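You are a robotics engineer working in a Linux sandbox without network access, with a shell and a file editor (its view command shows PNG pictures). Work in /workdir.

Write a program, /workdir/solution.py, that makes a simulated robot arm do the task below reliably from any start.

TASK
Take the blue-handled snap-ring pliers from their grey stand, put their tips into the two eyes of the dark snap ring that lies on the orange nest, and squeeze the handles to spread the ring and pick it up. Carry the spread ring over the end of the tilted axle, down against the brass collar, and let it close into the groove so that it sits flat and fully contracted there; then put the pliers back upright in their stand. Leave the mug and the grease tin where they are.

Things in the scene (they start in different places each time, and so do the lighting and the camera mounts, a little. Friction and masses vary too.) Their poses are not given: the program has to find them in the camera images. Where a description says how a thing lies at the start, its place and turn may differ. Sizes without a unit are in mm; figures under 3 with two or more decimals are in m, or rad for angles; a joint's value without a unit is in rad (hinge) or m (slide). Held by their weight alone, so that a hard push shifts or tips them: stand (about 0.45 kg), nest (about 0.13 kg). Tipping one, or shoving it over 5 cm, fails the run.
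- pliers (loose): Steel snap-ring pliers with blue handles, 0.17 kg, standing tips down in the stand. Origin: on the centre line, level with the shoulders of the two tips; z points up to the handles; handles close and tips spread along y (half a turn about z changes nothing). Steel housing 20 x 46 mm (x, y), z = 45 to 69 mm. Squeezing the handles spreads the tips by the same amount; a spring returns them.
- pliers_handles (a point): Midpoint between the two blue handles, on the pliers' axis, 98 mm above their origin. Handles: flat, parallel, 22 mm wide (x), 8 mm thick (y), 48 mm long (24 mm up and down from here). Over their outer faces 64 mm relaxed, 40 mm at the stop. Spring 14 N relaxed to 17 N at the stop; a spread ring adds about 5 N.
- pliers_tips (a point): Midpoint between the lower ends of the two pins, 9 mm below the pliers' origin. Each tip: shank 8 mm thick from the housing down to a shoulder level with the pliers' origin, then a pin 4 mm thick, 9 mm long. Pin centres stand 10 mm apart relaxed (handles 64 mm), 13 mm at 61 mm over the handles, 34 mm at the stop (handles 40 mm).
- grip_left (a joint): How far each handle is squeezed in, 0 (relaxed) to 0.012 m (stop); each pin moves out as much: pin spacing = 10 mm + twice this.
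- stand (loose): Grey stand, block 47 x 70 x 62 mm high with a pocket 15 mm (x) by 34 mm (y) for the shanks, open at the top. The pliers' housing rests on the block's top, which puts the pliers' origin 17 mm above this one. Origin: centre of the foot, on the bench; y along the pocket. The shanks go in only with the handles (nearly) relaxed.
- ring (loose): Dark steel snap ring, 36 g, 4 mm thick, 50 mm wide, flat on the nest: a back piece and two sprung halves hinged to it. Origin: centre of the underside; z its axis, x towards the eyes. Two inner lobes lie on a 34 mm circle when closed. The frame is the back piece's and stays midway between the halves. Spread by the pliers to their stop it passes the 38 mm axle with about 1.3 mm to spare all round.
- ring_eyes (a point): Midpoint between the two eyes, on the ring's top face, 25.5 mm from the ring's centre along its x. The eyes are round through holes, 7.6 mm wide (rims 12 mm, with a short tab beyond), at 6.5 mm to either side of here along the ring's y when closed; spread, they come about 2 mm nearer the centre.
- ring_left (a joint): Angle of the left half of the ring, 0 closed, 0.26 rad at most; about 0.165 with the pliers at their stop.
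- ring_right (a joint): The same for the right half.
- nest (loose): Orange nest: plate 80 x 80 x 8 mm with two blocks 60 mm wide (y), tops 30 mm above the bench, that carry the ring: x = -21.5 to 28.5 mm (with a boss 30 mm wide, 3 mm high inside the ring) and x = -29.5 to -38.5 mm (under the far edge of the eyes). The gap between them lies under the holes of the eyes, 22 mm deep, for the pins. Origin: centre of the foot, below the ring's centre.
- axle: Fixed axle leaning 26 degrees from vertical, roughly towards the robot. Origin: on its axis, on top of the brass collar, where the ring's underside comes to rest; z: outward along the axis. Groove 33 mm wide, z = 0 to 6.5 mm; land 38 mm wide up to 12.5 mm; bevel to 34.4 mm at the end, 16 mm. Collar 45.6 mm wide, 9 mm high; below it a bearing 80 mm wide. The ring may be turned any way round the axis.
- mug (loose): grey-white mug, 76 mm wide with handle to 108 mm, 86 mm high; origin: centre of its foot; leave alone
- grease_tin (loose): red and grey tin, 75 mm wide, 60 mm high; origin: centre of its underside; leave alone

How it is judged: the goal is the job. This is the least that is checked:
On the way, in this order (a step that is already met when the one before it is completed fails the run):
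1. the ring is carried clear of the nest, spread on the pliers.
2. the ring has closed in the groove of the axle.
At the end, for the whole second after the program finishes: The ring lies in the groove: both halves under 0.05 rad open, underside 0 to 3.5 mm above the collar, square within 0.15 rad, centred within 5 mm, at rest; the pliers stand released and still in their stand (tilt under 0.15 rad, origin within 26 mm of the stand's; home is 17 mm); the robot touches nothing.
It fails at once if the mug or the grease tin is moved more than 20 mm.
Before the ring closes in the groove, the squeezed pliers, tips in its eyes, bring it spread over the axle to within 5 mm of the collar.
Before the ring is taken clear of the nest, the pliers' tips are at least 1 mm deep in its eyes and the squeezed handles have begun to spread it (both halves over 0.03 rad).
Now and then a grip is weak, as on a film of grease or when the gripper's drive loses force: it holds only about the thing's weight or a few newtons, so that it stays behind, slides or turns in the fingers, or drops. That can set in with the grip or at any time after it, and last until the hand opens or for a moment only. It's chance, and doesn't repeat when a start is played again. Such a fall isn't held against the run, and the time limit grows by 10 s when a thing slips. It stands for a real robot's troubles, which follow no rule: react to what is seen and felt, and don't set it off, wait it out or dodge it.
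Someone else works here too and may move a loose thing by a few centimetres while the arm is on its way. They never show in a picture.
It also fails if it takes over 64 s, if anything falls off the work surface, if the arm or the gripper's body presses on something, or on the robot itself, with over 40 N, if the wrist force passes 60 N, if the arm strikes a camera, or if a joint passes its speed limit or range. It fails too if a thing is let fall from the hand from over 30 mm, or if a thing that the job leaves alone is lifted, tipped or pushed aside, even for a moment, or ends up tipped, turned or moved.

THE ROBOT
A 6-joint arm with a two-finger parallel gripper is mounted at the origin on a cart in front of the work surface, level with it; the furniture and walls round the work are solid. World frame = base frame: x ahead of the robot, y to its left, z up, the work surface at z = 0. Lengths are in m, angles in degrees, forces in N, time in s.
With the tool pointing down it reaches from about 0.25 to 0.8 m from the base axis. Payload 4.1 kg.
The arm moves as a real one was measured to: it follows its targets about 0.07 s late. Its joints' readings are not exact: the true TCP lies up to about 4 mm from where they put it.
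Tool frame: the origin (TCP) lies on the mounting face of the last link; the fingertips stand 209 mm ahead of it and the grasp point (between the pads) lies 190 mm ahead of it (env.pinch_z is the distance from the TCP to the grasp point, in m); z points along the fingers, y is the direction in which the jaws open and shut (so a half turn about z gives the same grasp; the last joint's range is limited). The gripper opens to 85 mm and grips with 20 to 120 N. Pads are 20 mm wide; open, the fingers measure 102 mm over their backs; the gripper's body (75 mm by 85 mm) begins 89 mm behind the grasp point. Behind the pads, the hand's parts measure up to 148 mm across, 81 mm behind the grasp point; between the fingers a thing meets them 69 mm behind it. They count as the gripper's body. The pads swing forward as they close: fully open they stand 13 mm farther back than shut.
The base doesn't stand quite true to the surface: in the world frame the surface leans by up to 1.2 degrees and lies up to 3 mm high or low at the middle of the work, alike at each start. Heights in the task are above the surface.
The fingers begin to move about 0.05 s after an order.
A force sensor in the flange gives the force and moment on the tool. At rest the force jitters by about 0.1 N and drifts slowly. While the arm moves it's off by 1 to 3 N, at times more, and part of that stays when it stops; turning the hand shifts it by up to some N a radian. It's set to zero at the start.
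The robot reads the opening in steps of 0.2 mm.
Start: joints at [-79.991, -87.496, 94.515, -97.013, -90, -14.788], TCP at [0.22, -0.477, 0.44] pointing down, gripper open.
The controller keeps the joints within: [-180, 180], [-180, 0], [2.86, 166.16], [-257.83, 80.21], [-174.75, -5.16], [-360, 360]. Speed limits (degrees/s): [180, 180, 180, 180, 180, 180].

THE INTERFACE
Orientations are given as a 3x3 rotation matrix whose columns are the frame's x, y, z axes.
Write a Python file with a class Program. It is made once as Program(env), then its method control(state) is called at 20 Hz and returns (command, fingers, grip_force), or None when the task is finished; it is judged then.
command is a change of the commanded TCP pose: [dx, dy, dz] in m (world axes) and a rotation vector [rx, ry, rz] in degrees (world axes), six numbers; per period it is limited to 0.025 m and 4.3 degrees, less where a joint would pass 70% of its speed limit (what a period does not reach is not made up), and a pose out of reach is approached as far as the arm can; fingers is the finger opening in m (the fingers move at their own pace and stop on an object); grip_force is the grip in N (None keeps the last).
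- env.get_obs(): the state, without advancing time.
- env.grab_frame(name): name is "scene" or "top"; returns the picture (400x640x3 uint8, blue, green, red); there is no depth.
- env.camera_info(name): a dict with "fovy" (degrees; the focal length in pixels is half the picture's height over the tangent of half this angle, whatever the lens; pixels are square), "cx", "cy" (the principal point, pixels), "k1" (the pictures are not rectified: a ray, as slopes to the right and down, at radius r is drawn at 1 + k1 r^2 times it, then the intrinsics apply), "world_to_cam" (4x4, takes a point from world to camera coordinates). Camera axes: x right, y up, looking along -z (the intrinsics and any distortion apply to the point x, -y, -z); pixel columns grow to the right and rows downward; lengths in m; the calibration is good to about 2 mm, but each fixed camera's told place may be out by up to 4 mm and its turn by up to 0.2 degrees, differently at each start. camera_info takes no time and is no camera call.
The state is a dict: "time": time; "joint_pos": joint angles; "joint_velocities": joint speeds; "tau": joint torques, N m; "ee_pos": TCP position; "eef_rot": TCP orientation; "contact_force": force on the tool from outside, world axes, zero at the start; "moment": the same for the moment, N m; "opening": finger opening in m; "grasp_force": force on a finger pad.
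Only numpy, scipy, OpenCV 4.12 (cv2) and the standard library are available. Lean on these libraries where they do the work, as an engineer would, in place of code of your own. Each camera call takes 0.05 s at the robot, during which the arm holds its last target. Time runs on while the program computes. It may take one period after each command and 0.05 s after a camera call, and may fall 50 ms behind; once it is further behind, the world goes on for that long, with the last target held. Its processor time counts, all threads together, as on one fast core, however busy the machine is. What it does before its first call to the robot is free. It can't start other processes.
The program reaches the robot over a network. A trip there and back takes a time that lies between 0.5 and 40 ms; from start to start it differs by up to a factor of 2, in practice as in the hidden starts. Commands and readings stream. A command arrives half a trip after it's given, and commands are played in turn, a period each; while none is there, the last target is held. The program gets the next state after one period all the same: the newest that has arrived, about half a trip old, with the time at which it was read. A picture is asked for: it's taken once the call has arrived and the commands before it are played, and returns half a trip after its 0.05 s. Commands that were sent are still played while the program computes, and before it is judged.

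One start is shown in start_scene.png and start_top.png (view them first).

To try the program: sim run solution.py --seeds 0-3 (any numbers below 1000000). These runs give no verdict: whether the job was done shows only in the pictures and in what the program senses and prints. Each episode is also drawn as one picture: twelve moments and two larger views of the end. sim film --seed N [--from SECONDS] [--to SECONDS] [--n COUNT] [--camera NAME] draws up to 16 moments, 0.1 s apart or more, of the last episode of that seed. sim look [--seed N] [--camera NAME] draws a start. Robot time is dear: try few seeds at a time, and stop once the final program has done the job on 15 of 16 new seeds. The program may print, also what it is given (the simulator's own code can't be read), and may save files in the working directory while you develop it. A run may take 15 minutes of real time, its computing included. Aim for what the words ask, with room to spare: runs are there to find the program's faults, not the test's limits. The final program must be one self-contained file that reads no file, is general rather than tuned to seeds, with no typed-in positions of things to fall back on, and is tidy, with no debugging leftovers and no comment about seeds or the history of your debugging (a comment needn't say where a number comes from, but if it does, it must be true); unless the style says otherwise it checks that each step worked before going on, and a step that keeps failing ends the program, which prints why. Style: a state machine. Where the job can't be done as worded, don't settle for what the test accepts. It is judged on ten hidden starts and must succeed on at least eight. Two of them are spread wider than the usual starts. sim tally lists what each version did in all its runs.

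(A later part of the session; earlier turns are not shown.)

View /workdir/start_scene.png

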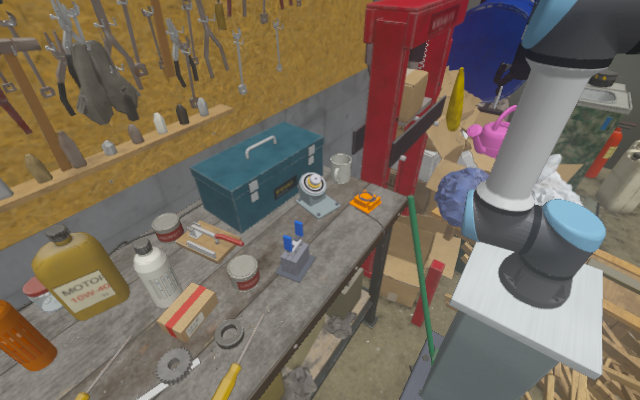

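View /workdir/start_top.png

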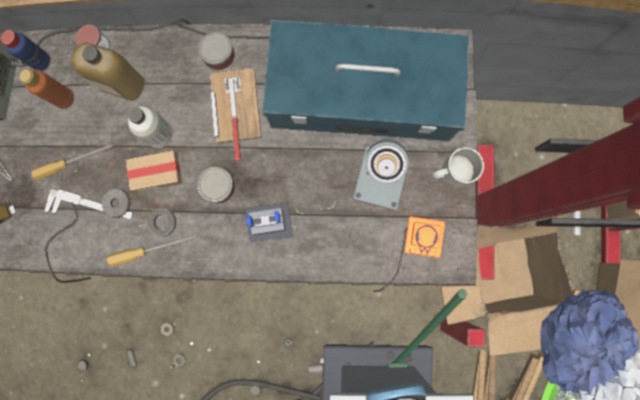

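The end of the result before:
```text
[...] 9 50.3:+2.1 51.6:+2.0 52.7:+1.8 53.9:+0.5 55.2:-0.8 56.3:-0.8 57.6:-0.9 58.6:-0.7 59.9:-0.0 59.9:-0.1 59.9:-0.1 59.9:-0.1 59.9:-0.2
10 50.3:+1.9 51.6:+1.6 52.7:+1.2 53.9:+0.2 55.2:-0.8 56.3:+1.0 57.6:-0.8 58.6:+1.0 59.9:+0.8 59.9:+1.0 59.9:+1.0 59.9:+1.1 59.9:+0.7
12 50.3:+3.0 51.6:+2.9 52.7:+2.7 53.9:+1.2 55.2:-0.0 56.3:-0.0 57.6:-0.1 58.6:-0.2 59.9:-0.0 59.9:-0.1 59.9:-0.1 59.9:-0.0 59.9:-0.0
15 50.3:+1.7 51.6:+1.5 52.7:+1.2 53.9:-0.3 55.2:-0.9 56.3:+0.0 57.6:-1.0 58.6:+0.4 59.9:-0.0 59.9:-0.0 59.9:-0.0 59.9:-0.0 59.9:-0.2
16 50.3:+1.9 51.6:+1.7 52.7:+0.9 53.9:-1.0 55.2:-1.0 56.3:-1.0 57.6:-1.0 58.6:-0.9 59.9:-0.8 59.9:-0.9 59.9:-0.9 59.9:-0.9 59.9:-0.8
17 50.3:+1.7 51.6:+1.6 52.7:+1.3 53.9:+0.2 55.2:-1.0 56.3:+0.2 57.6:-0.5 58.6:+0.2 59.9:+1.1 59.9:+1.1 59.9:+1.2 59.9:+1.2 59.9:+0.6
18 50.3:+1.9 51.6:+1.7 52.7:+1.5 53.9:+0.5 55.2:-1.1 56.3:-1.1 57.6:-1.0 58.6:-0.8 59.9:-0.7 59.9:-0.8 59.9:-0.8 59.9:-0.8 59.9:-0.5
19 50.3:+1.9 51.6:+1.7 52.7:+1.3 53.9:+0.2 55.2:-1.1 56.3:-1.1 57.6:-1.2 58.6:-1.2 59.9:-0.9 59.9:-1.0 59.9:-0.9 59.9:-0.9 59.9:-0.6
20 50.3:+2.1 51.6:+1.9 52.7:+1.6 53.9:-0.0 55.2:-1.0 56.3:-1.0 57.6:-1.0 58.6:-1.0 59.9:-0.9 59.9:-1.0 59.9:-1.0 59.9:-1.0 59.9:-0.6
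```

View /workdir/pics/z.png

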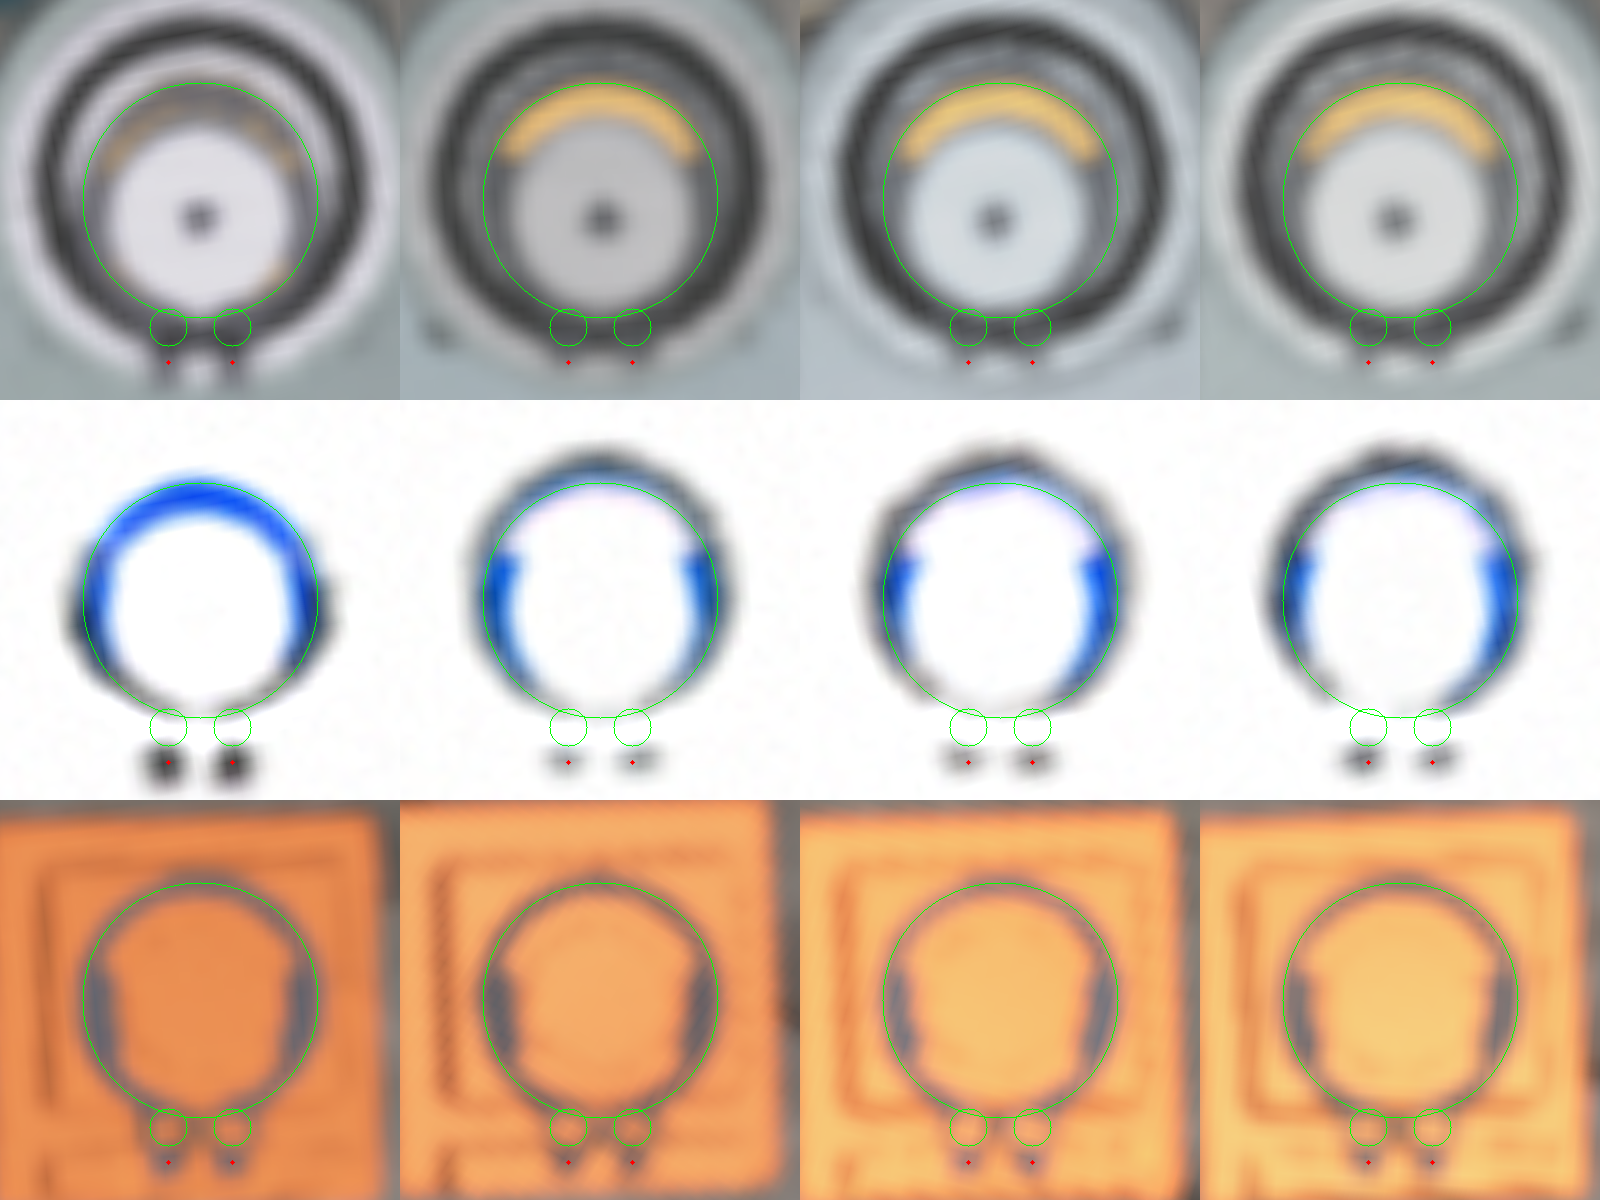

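```bash
cd /workdir && cp solution.py sol_v16.py && python3 - <<'E'
from ed import *
between('''    def squeeze(self''','''            yield
            record.append''','''    def squeeze(self, opening, rate, drift=(0, 0, 0)):
        """Move the fingers at `rate` mm/s while the arm makes up for the swing of the pads.

        Meanwhile the pads travel by `drift` mm. Returns the openings and pad forces met on the way."""
        start, pads, record = self.fingers, self.target @ self.pads_on_tcp(self.fingers), []
        steps = int(abs(opening - start) / rate / PERIOD) + 1
        for share in np.minimum(np.arange(1, steps + 5) / steps, 1):
            self.fingers = (1 - share) * start + share * opening
            self.target = shift(*share * np.array(drift)) @ pads @ inv(self.pads_on_tcp(self.fingers))
''')
edit('''        record = yield from arm.squeeze(HOLD, rate=25)
''','''        record = yield from arm.squeeze(HOLD, rate=25, drift=self.eyes_travel())
''','''            yield from arm.squeeze(CLAMP, rate=25)
''','''            yield from arm.squeeze(CLAMP, rate=25, drift=-self.eyes_travel())
''','''    def pliers_slipped(''','''    def eyes_travel(self):
        """How the eyes move, in mm, when the held ring closes round a fixed centre."""
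        return (EYES_CLOSED - EYES_SPREAD) * self.world.held_ring()[:3, 0]

    def pliers_slipped(''')
E
python3 go.py 17-19,205 | grep -v drawn; sed -i 's/in(205,13,8,9,10,12,15,16,17,18,19,20)/in(205,17,18,19)/' t15.py; python3 t15.py; sed -i 's/in(205,13,8,17,18,19,20)/in(205,17,18,19)/;s/arange(-3,7/arange(-5,5/' t14.py; python3 t14.py
```

View /workdir/pics/z.png

```text
seed 17: ran (33.79 s, 2.76 s of it while the program computed)
  peaks (forces smoothed over 0.04 s; joint_speed as a share of its limit): {'wrist_N': 6.95, 'joint_speed': 0.51}
    Done: the ring is in the groove and the pliers are back in their stand
seed 18: ran (34.4 s, 3.27 s of it while the program computed)
  peaks (forces smoothed over 0.04 s; joint_speed as a share of its limit): {'wrist_N': 7.47, 'joint_speed': 0.52}
    Done: the ring is in the groove and the pliers are back in their stand
seed 19: ran (34.03 s, 3.3 s of it while the program computed)
  peaks (forces smoothed over 0.04 s; joint_speed as a share of its limit): {'wrist_N': 9.08, 'joint_speed': 0.54}
    Done: the ring is in the groove and the pliers are back in their stand
seed 205: ran (33.86 s, 3.08 s of it while the program computed)
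  peaks (forces smoothed over 0.04 s; joint_speed as a share of its limit): {'wrist_N': 6.84, 'joint_speed': 0.55}
    Done: the ring is in the groove and the pliers are back in their stand
4 run
205 50.3:+1.2 51.6:+1.9 52.7:+0.7 53.9:+1.7 55.2:+1.0 56.3:-2.4 57.6:-0.4 58.6:-0.6 59.9:+1.4 59.9:+1.5 59.9:+1.5 59.9:+1.5 59.9:+1.5
17 50.3:+3.1 51.6:+2.9 52.7:+2.8 53.9:+2.6 55.2:+0.8 56.3:-0.0 57.6:-0.0 58.6:-0.1 59.9:-0.0 59.9:-0.1 59.9:-0.1 59.9:-0.1 59.9:-0.1
18 50.3:+2.7 51.6:+2.6 52.7:+2.4 53.9:+2.3 55.2:+1.2 56.3:-0.2 57.6:-0.1 58.6:-0.1 59.9:-0.1 59.9:-0.2 59.9:-0.1 59.9:-0.1 59.9:-0.1
19 50.3:+2.6 51.6:+2.5 52.7:+2.3 53.9:+2.2 55.2:+1.0 56.3:-0.3 57.6:-0.3 58.6:-0.3 59.9:-0.2 59.9:-0.2 59.9:-0.2 59.9:-0.2 59.9:-0.2
205 misfit,x,angle,tilt [8.1, 2.25, 0.02, 0.07]
17 misfit,x,angle,tilt [7.03, 0.0, 0.02, -0.15]
18 misfit,x,angle,tilt [8.72, 0.0, 0.02, 0.07]
19 misfit,x,angle,tilt [7.93, 0.0, 0.02, -0.15]
```

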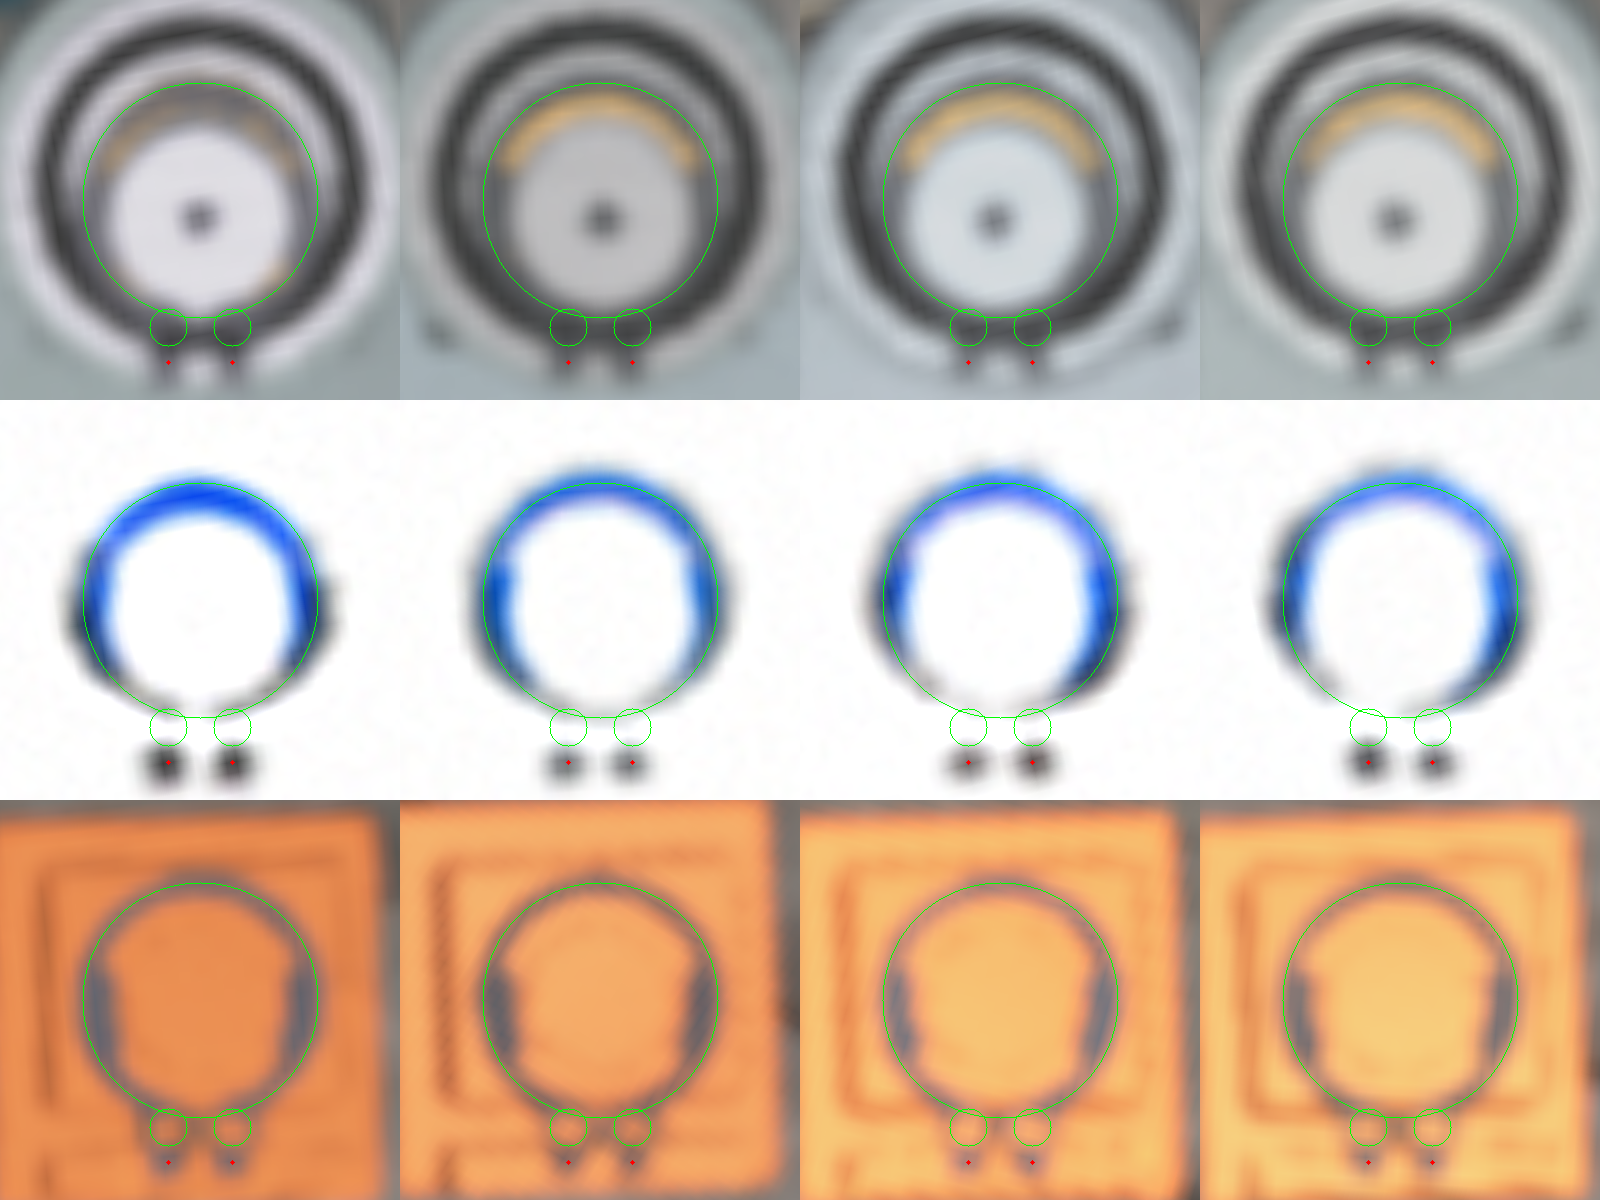

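```bash
cd /workdir && (sim run solution.py --seeds 300-307; sim run solution.py --seeds 308-315) | grep -v -e drawn -e printed | sed 's/(forces[^)]*)//'; sim tally | tail -2
python3 - <<'E'
import glob,cv2,numpy as np,os
for n,ss in enumerate((range(300,308),range(308,316))):
    T=[]
    for s in ss:
        im=cv2.imread(max(glob.glob(f'pics/film_*_{s}.png'),key=os.path.getmtime))[675:]
        t=cv2.resize(np.hstack([im[115:295,190:390],im[150:330,790:990]]),None,fx=2.4,fy=2.4,interpolation=cv2.INTER_CUBIC);cv2.putText(t,str(s),(4,20),0,.7,(0,0,255),2);T.append(t)
    cv2.imwrite(f'pics/e{n}.jpg',np.vstack([np.hstack(T[i:i+2]) for i in range(0,8,2)]))
E
```

View /workdir/pics/e0.jpg

View /workdir/pics/e1.jpg

```text
seed 300: ran (33.19 s, 3.21 s of it while the program computed)
  peaks : {'wrist_N': 6.8, 'joint_speed': 0.55}
    Done: the ring is in the groove and the pliers are back in their stand
seed 301: ran (33.03 s, 3.02 s of it while the program computed)
  peaks : {'wrist_N': 9.16, 'joint_speed': 0.54}
    Done: the ring is in the groove and the pliers are back in their stand
seed 302: ran (34.64 s, 3.08 s of it while the program computed)
  peaks : {'wrist_N': 6.37, 'joint_speed': 0.51}
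    Done: the ring is in the groove and the pliers are back in their stand
seed 303: ran (33.2 s, 3.17 s of it while the program computed)
  peaks : {'wrist_N': 6.38, 'joint_speed': 0.52}
    Done: the ring is in the groove and the pliers are back in their stand
seed 304: ran (34.87 s, 3.1 s of it while the program computed)
  peaks : {'wrist_N': 8.46, 'joint_speed': 0.56}
    Done: the ring is in the groove and the pliers are back in their stand
seed 305: ran (32.77 s, 3.05 s of it while the program computed)
  peaks : {'wrist_N': 8.57, 'joint_speed': 0.52}
    Done: the ring is in the groove and the pliers are back in their stand
seed 306: ran (33.94 s, 3.23 s of it while the program computed)
  peaks : {'wrist_N': 11.05, 'joint_speed': 0.47}
    Done: the ring is in the groove and the pliers are back in their stand
seed 307: ran (33.5 s, 3.32 s of it while the program computed)
  peaks : {'wrist_N': 8.23, 'joint_speed': 0.54}
    Done: the ring is in the groove and the pliers are back in their stand
8 run
seed 308: ran (33.14 s, 2.77 s of it while the program computed)
  peaks : {'wrist_N': 6.22, 'joint_speed': 0.52}
    Done: the ring is in the groove and the pliers are back in their stand
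seed 309: ran (34.81 s, 3.08 s of it while the program computed)
  peaks : {'wrist_N': 6.47, 'joint_speed': 0.52}
    Done: the ring is in the groove and the pliers are back in their stand
seed 310: ran (33.54 s, 3.06 s of it while the program computed)
  peaks : {'wrist_N': 5.78, 'joint_speed': 0.54}
    Done: the ring is in the groove and the pliers are back in their stand
seed 311: ran (34.39 s, 3.12 s of it while the program computed)
  peaks : {'wrist_N': 6.61, 'joint_speed': 0.53}
    Done: the ring is in the groove and the pliers are back in their stand
seed 312: ran (32.27 s, 2.79 s of it while the program computed)
  peaks : {'wrist_N': 11.65, 'joint_speed': 0.55}
    Done: the ring is in the groove and the pliers are back in their stand
seed 313: stopped at 64.00 s: out of time (64.0 s, 5.36 s of it while the program computed)
  peaks : {'wrist_N': 17.71, 'joint_speed': 0.54}
seed 314: ran (33.71 s, 2.73 s of it while the program computed)
  peaks : {'wrist_N': 7.47, 'joint_speed': 0.54}
    Done: the ring is in the groove and the pliers are back in their stand
seed 315: ran (34.44 s, 2.97 s of it while the program computed)
  peaks : {'wrist_N': 7.86, 'joint_speed': 0.55}
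    Done: the ring is in the groove and the pliers are back in their stand
8 run
version 18, dev.py: 4 runs, on seeds 17-19,205; peak wrist force 9 N, highest fall 0 mm, largest shift of a thing to be left alone 0 mm
version 19, solution.py as it stands: 16 runs, on seeds 300-315; peak wrist force 18 N, highest fall 0 mm, largest shift of a thing to be left alone 0 mm
```

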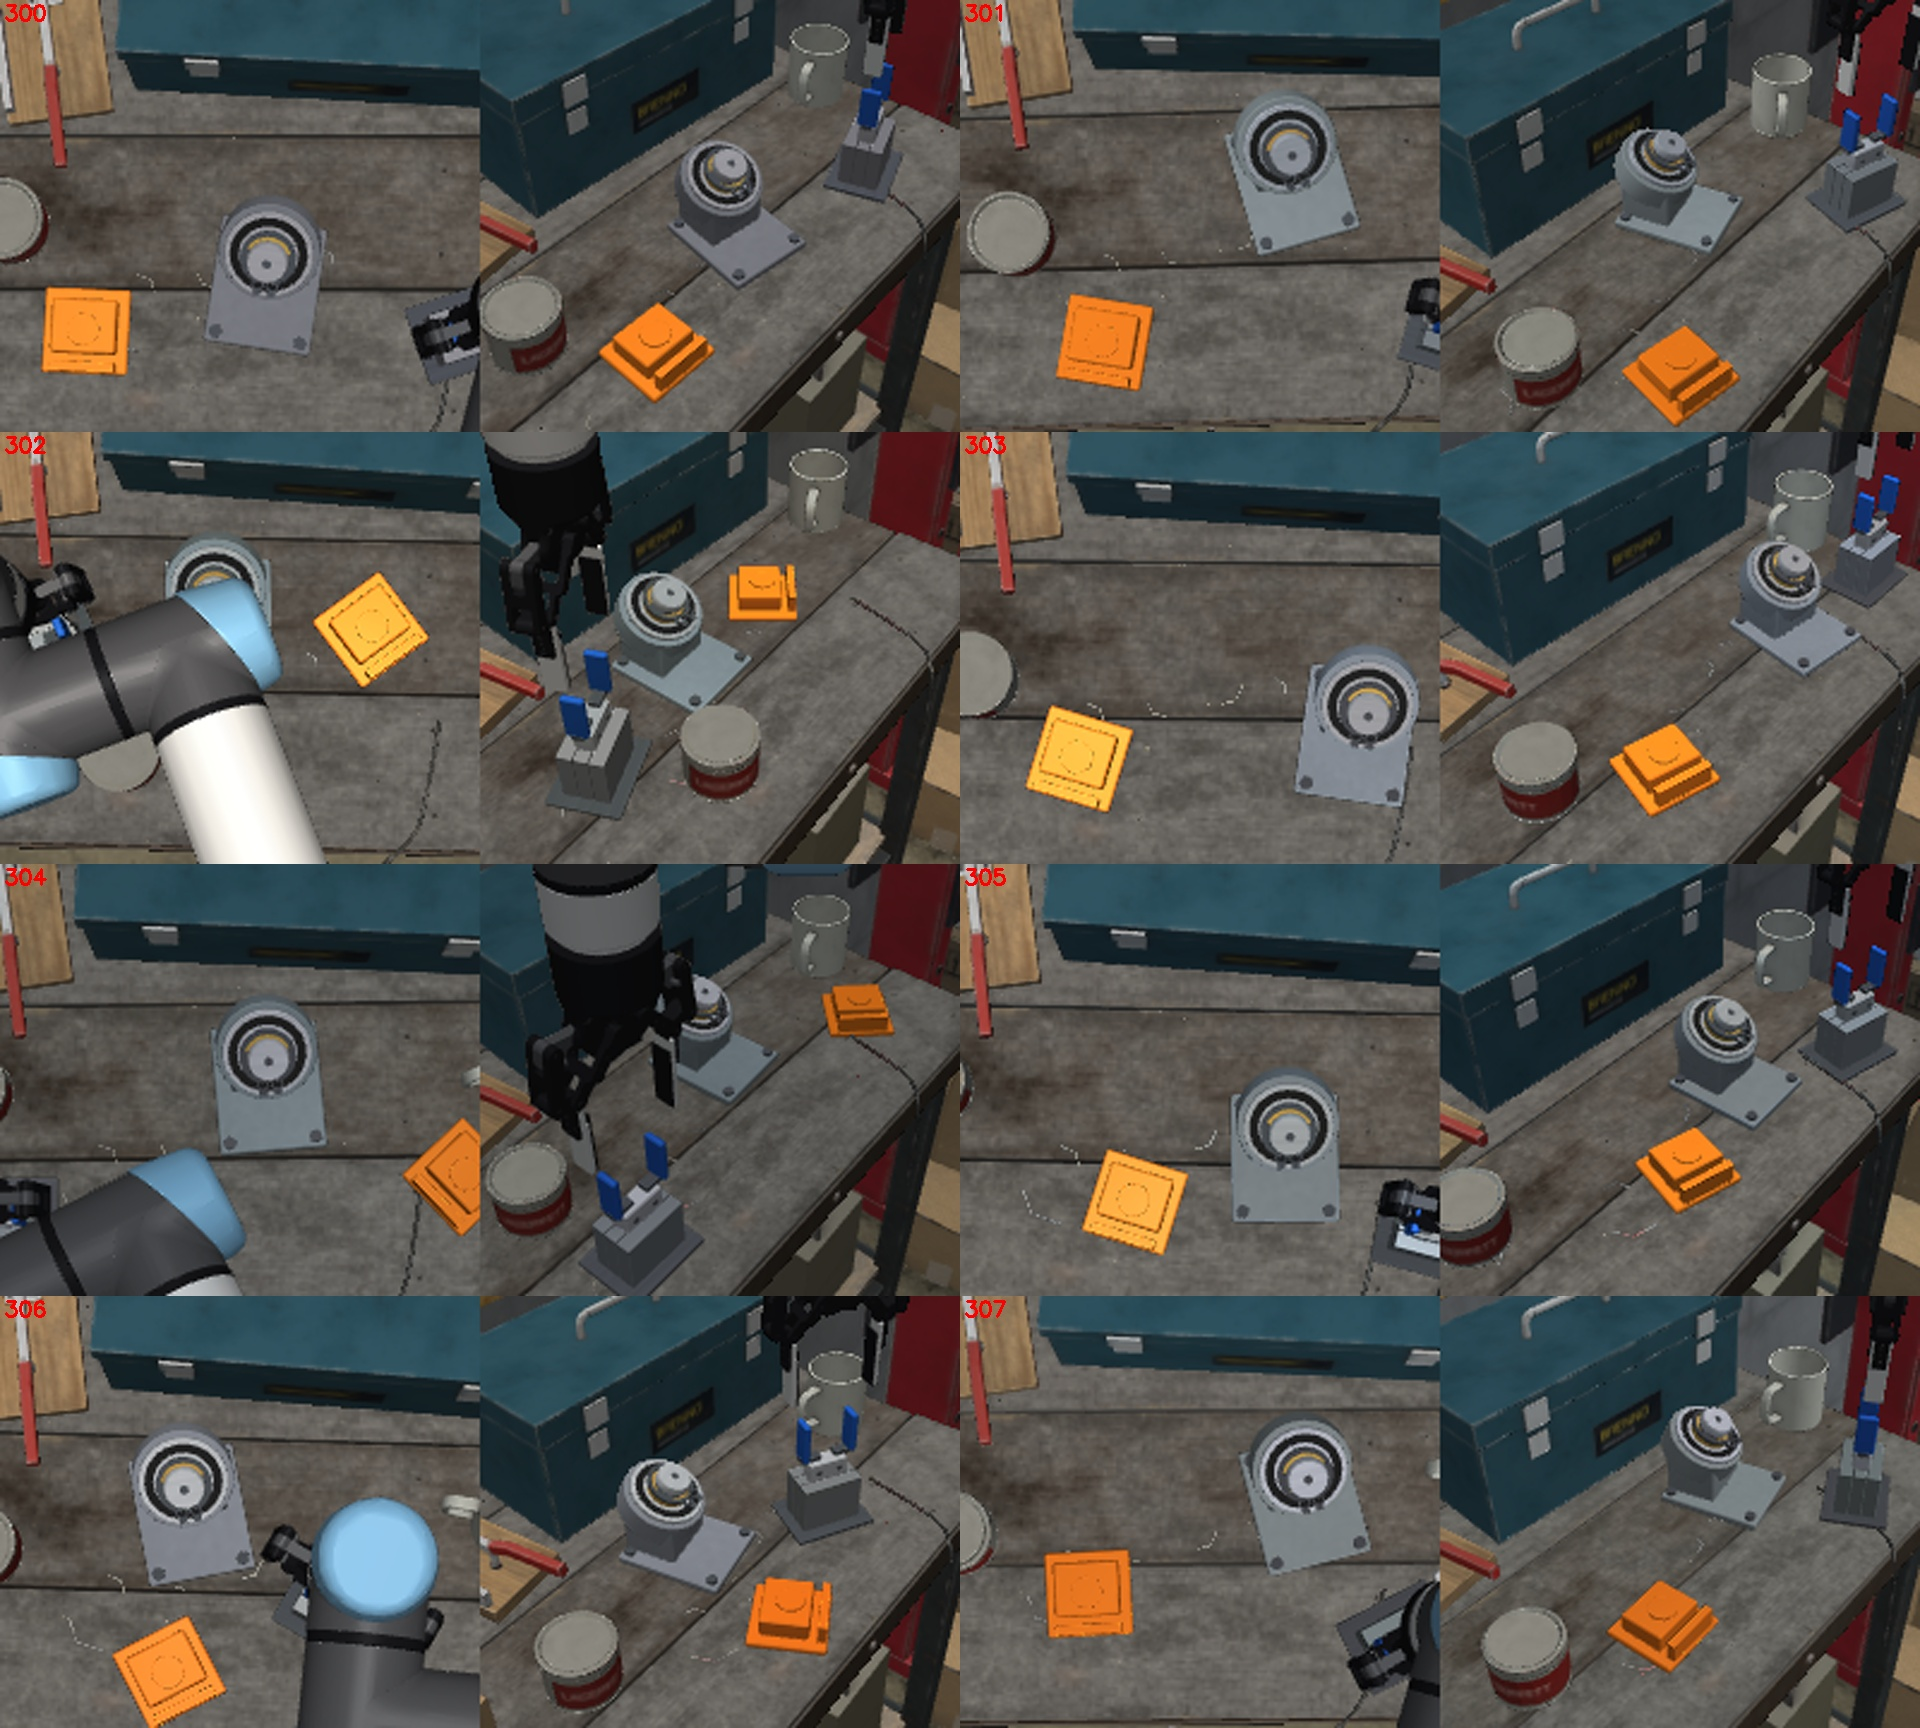

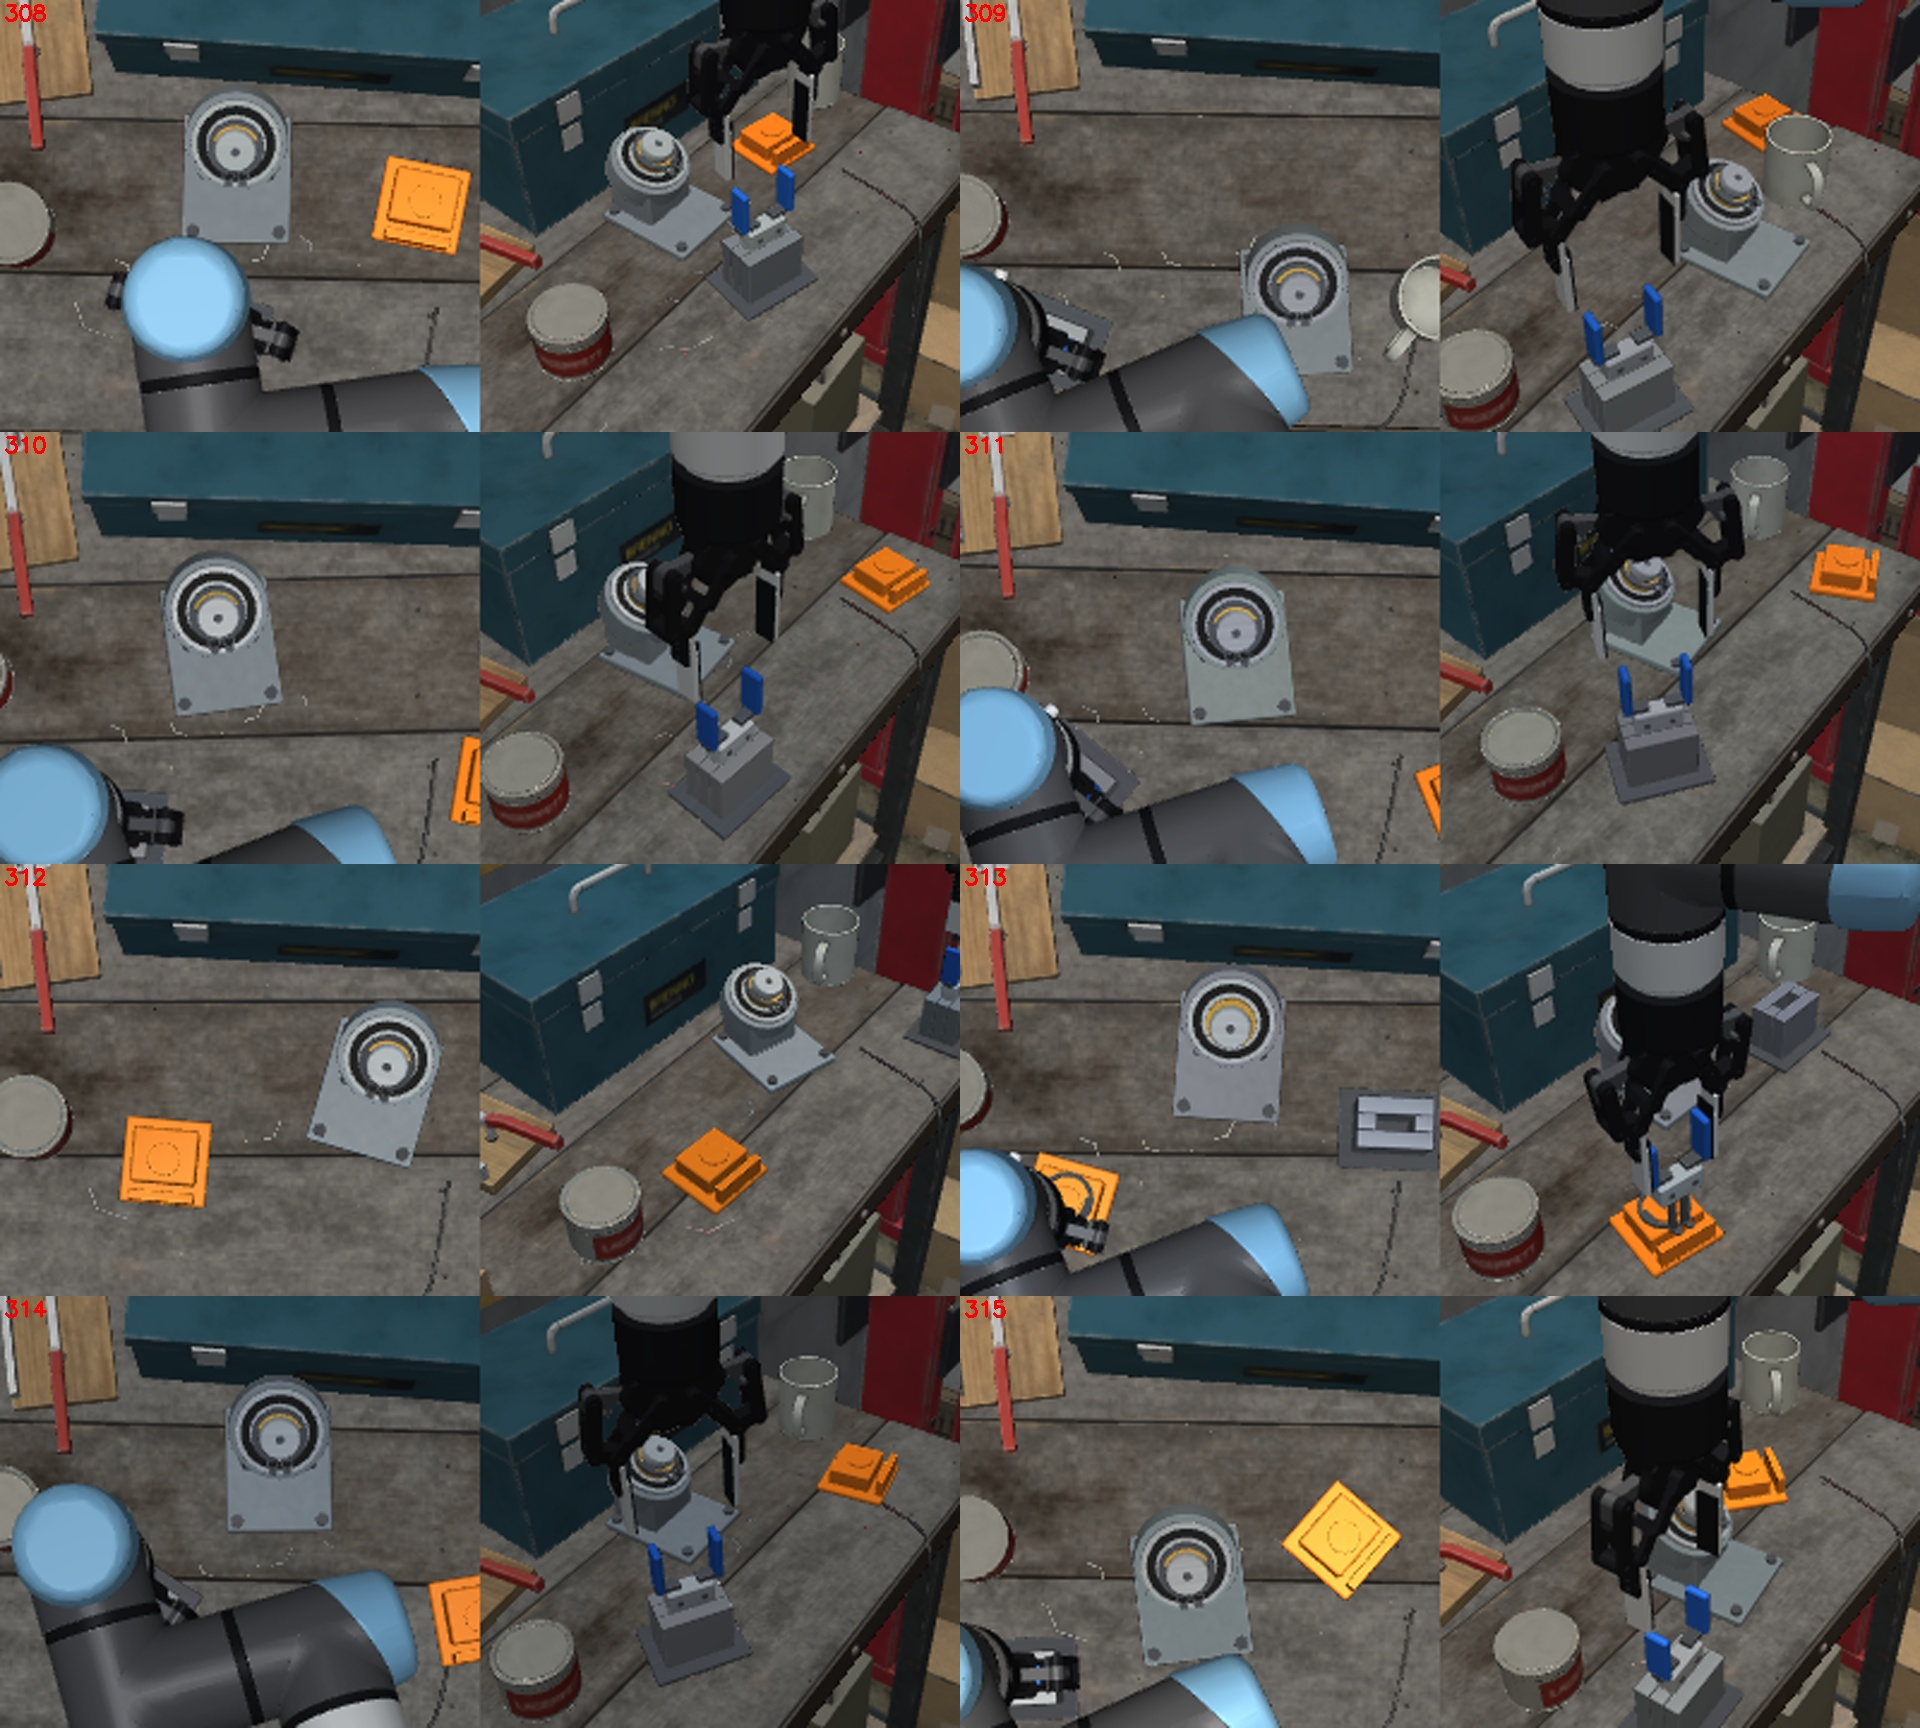

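```bash
cd /workdir && cp $(ls -t pics/film_*_313.png | head -1) pics/f313.png; python3 go.py 313; python3 show.py 313 b; python3 show.py 313 t | cut -c1-180 | grep -v search | head -70; python3 show.py 313 i 10 25
```

View /workdir/pics/f313.png

```text
seed 313: ran (38.72 s, 2.89 s of it while the program computed)
  peaks (forces smoothed over 0.04 s; joint_speed as a share of its limit): {'wrist_N': 17.75, 'joint_speed': 0.54}
    Stopped in enter_eyes: the pins do not find the eyes
seed 313 drawn, picture: /workdir/pics/film_107_313.png
1 run
313 : survey@0.0 approach_pliers@0.8 reach_for_pliers@3.6 take_pliers@4.7 inspect_pliers@6.6 approach_ring@8.2 GATEDfit#16 <<follow 5.328442042707548>> approach_ring@10.6 enter_eyes@11.5 (T 25.6 -0.14 17.2) (T 27.64 -0.06 16.93) (T 23.91 -0.08 16.55) (T 26.89 1.49 16.49) approach_ring@15.6 enter_eyes@16.3 (T 24.83 -1.75 16.54) (T 24.99 1.42 16.53) (T 27.06 -1.7 16.15) (T 30.3 0.06 7.81) approach_ring@21.6 enter_eyes@22.2 (T 22.55 1.85 16.26) (T 27.79 -3.1 16.) (T 26.17 3.63 15.98) (T 24.29 -3.43 12.53) approach_ring@27.0 enter_eyes@27.6 (T 29.48 1.96 16.15) (T 21.91 -0.09 16.14) (T 29.5 -2.04 15.91) (T 24.32 3.1 15.86) approach_ring@32.0 GATEDfit#27 <<follow 0.38057812123004553>> enter_eyes@32.7 (T 26.06 -3.9 16.02) (T 28.41 3.46 7.3) (T 23.04 -1.87 12.28) 
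    37.3 END bench [549.99 159.97   1.18  -1.79  -0.07   0.  ] joints [ 0.11 -0.02  0.08  0.11  0.07  0.  ] mount [104.02  -0.36   1.02]
  0.0 STATE survey
  0.0    fit#0 top [-0.5   1.   -0.06] sd [0.07 0.09 0.12] mis [5.75] 0.02s
  0.0    fit#1 top [-0.48  1.03 -0.08] sd [0.17 0.15 0.24] mis [11.2] 0.02s
  0.0    fit#2 top [-0.52  0.95 -0.06] sd [0.13 0.13 0.21] mis [9.23] 0.02s
  0.0    fit#3 top [-0.29  0.98 -0.17] sd [0.19 0.16 0.27] mis [11.62] 0.02s
  0.0    fit#4 top [-0.48  0.96 -0.1  -0.55  0.92  1.29] sd [0.11 0.11 0.16 0.13 0.16 0.44] mis [8.36] 0.05s -> [-0.   -0.01  0.04  0.02  0.   -0.14] 
  0.0    fit#5 top [-2.78 -1.03  0.68 -2.8  -0.73  0.59] sd [0.09 0.06 0.11 0.07 0.08 0.13] mis [6.44] 0.04s -> [ 0.    0.   -0.   -0.01 -0.    0.  ] 
  0.0    fit#6 top [-0.41 -0.01 -0.37] sd [0.03 0.03 0.06] mis [4.81] 0.04s -> [0. 0. 0.] 
  0.0    fit#7 scn [ 0.77 -0.98  0.06  0.47 -2.42  2.7 ] sd [0.68 0.52 1.2  2.02 1.51 4.77] mis [33.27] 0.06s -> [-0.02 -0.15 -0.06  0.29  1.27 -2.68] 
  0.0    fit#8 scn [ 5.08  3.64 -0.1 ] sd [0.05 0.05 0.16] mis [7.41] 0.06s -> [-0.33 -0.16 -0.19] 
  0.0    fit#9 scn [-0.6   1.34  0.78 -0.05  1.37  0.32] sd [0.13 0.09 0.3  0.08 0.09 0.19] mis [5.58] 0.04s -> [ 0.29 -0.09 -0.49 -0.12 -0.07 -0.12] 
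  0.8 STATE approach_pliers
  3.6 STATE reach_for_pliers
  3.6    fit#10 scn [-0.18  0.13  0.3   0.1   0.1   0.08] sd [0.12 0.09 0.31 0.08 0.09 0.19] mis [5.59] 0.02s -> [ 0.13 -0.07 -0.2  -0.09 -0.04 -0.03] 
  3.6   = follow 0 0.04s
  3.6    fit#11 scn [-2.26 -1.62] sd [0.13 0.21] mis [9.39] 0.01s -> [0.21 0.18] 
  4.7 STATE take_pliers -> [-0.  0.] 
  6.6    fit#12 scn [-0.47 -0.08 -2.62 -1.43 -0.59] sd [0.12 0.19 0.13 0.14 0.22] mis [8.53] 0.02s -> [ 0.07 -0.12  0.1   0.12  0.33] 
  6.6   = watch_pliers 0 0.18s
  6.6 STATE inspect_pliers grip[ -3.04  -0.06 -97.89   0.03  -0.33   0.  ]
  8.2    fit#13 top [-1.11 -0.17 -0.95 -0.35  0.09] sd [0.05 0.2  0.06 0.08 0.17] mis [6.32] 0.04s -> [ 0.16 -0.08  0.02  0.01 -0.05] 
  8.2    fit#14 scn [ 0.22  0.97  0.86  0.98 -0.23] sd [0.63 0.41 0.38 0.28 0.25] mis [8.05] 0.02s -> [ 0.01 -0.43 -0.63 -0.38  0.19] 
  8.2   = watch_pliers 0 0.43s
  8.2 STATE approach_ring grip[ -2.92  -0.04 -97.77   0.03  -0.37  -0.  ]
 10.6    fit#15 scn [ 0.99  1.55  1.01  1.39 -0.21] sd [0.08 0.27 0.08 0.1  0.14] mis [8.05] 0.03s -> [-0.09 -0.33 -0.14 -0.16  0.12] 
 10.6   = watch_pliers 0 0.20s
 10.6    fit#16 scn [1.53 3.13 0.02 1.3  3.16 0.81] sd [0.11 0.09 0.19 0.16 0.13 0.45] mis [9.42] 0.03s -> [-1.53 -3.13 -0.02 -1.3  -3.16 -0.81] GATED
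 10.6    fit#17 scn [-0.4   1.13 -0.01 -0.5   1.29  2.08] sd [0.1  0.09 0.17 0.14 0.12 0.4 ] mis [8.92] 0.05s -> [-0.01  0.02  0.07  0.03 -0.02 -0.19] 
 10.6   = follow 5.328442042707548 0.12s
 10.6 STATE approach_ring grip[ -3.04  -0.02 -97.79   0.02  -0.36  -0.  ]
 11.5    fit#18 scn [ 0.09  0.26  0.18  0.26 -0.23] sd [0.09 0.24 0.09 0.11 0.14] mis [8.66] 0.02s -> [-0.02 -0.15 -0.11 -0.12  0.16] 
 11.5   = watch_pliers 0 0.19s
 11.5    fit#19 scn [ 0.01 -0.03 -0.03 -0.03 -0.03  0.2 ] sd [0.1  0.09 0.17 0.14 0.12 0.41] mis [8.78] 0.02s -> [-0.    0.01  0.02  0.02  0.01 -0.11] 
 11.5   = follow 0 0.04s
 11.5 STATE enter_eyes grip[ -2.99  -0.01 -97.77   0.01  -0.43  -0.  ]
 12.7   ADV True [25.6  -0.14 17.2  -0.04  0.1  -0.01]
 13.6   ADV True [27.64 -0.06 16.93 -0.03  0.1  -0.01]
 14.4   ADV True [23.91 -0.08 16.55 -0.02  0.06 -0.  ]
 15.3   ADV True [26.89  1.49 16.49 -0.04  0.06 -0.  ]
 15.6 STATE approach_ring grip[ -2.99  -0.01 -97.77   0.01  -0.43  -0.  ]
 16.3    fit#20 scn [ 0.04  0.18  0.2   0.82 -0.21] sd [0.09 0.24 0.1  0.11 0.15] mis [8.94] 0.02s -> [ 0.02 -0.08 -0.19 -0.46  0.14] 
 16.3   = watch_pliers 0 0.20s
 16.3    fit#21 scn [ 0.01 -0.02 -0.03 -0.02 -0.02  0.16] sd [0.09 0.09 0.17 0.13 0.11 0.39] mis [8.69] 0.02s -> [-0.01  0.01  0.02  0.01  0.01 -0.04] 
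 16.3   = follow 0 0.04s
 16.3 STATE enter_eyes grip[ -3.06   0.04 -97.51   0.01  -0.51  -0.  ]
 17.6   ADV True [24.83 -1.75 16.54 -0.02  0.07 -0.01]
 18.4   ADV True [24.99  1.42 16.53 -0.05  0.06  0.  ]
 19.3   ADV True [27.06 -1.7  16.15 -0.01  0.04 -0.01]
 21.1   ADV True [30.3   0.06  7.81  0.    0.    0.  ]
 21.6 STATE approach_ring grip[ -3.06   0.04 -97.51   0.01  -0.51  -0.  ]
 22.2    fit#22 scn [-0.05 -0.01  0.25  0.63 -0.29] sd [0.09 0.24 0.09 0.11 0.13] mis [8.48] 0.02s -> [ 0.08  0.04 -0.23 -0.37  0.21] 
 22.2   = watch_pliers 0 0.20s
 22.2    fit#23 scn [-0.02 -0.   -0.06  1.22 -0.49  1.58] sd [0.09 0.08 0.17 0.13 0.11 0.4 ] mis [8.56] 0.03s -> [ 0.07 -0.02  0.06 -0.21  0.14 -0.35] 
 22.2   = follow 0 0.05s
 22.2 STATE enter_eyes grip[ -3.06   0.09 -97.26  -0.01  -0.62  -0.  ]
 23.5   ADV True [22.55  1.85 16.26 -0.03  0.05  0.  ]
 24.4   ADV True [27.79 -3.1  16.    0.03  0.07 -0.02]
 25.3   ADV True [26.17  3.63 15.98 -0.05  0.03  0.01]
 26.5   ADV True [24.29 -3.43 12.53  0.    0.    0.  ]
 27.0 STATE approach_ring grip[ -3.06   0.09 -97.26  -0.01  -0.62  -0.  ]
 27.6    fit#24 scn [ 0.04 -0.11 -0.32  1.08  0.41] sd [0.1  0.23 0.1  0.11 0.16] mis [9.21] 0.03s -> [-0.03  0.11  0.13 -0.63 -0.38] 
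 27.6   = watch_pliers 0 0.31s
 27.6    fit#25 scn [-0.42 -0.36 -0.43 -0.16 -1.93 -0.09] sd [0.1  0.09 0.18 0.13 0.11 0.39] mis [9.24] 0.03s -> [ 0.2   0.1   0.25 -0.01  0.45 -0.05] 
 27.6   = follow 0 0.06s
 27.6 STATE enter_eyes grip[ -3.45   0.13 -96.87  -0.01  -0.59  -0.  ]
 29.0   ADV True [29.48  1.96 16.15 -0.02  0.04 -0.  ]
 29.9   ADV True [21.91 -0.09 16.14 -0.03  0.06 -0.01]
 30.8   ADV True [29.5  -2.04 15.91 -0.01  0.04 -0.  ]
 31.7   ADV True [24.32  3.1  15.86 -0.05  0.01  0.01]
 32.0 STATE approach_ring grip[ -3.45   0.13 -96.87  -0.01  -0.59  -0.  ]
```

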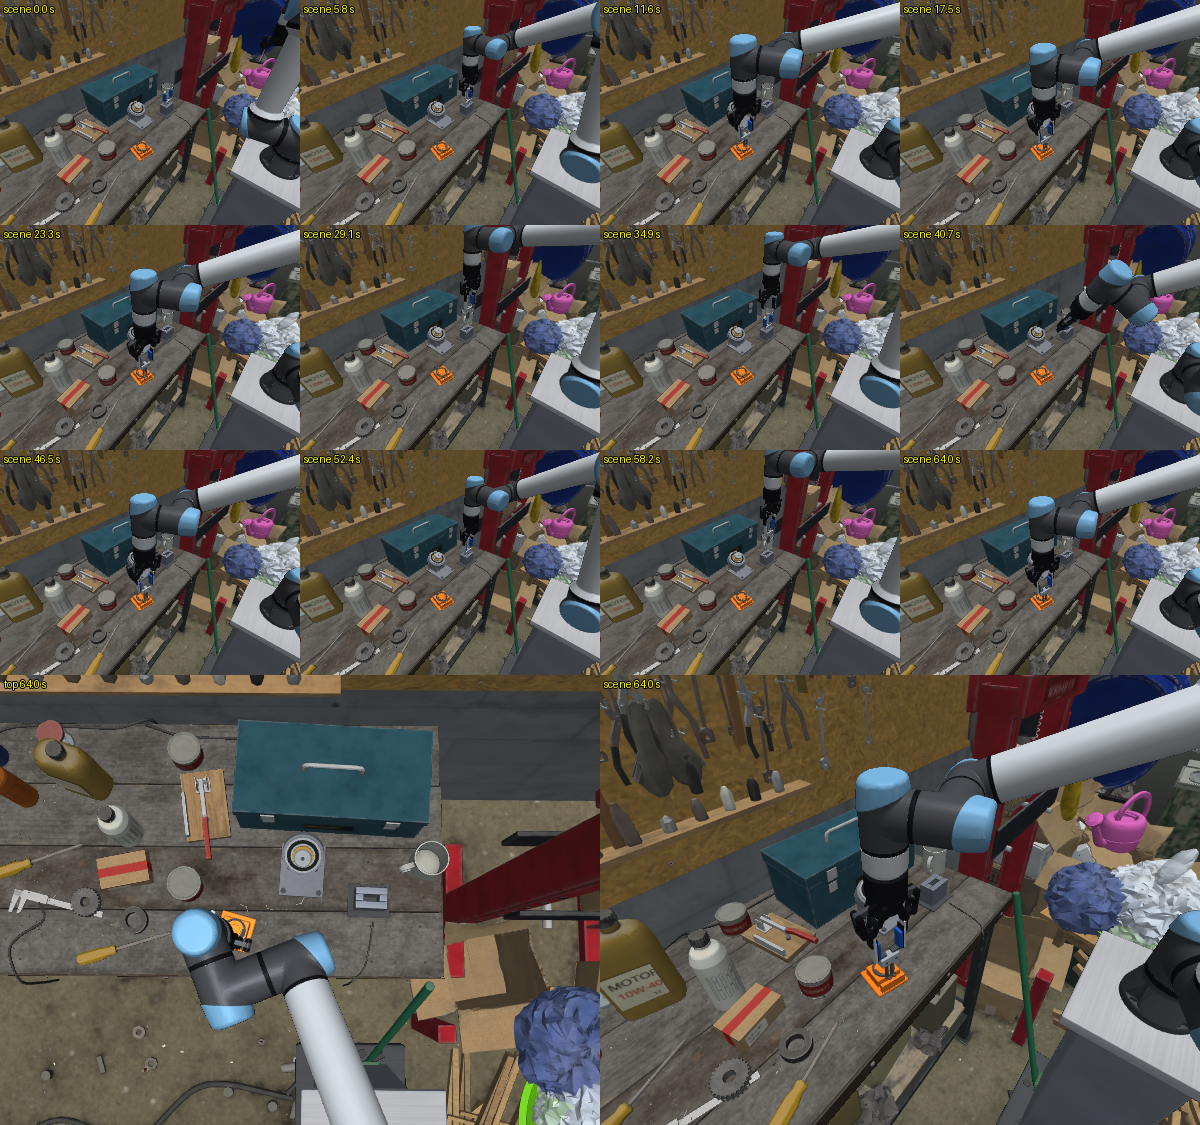

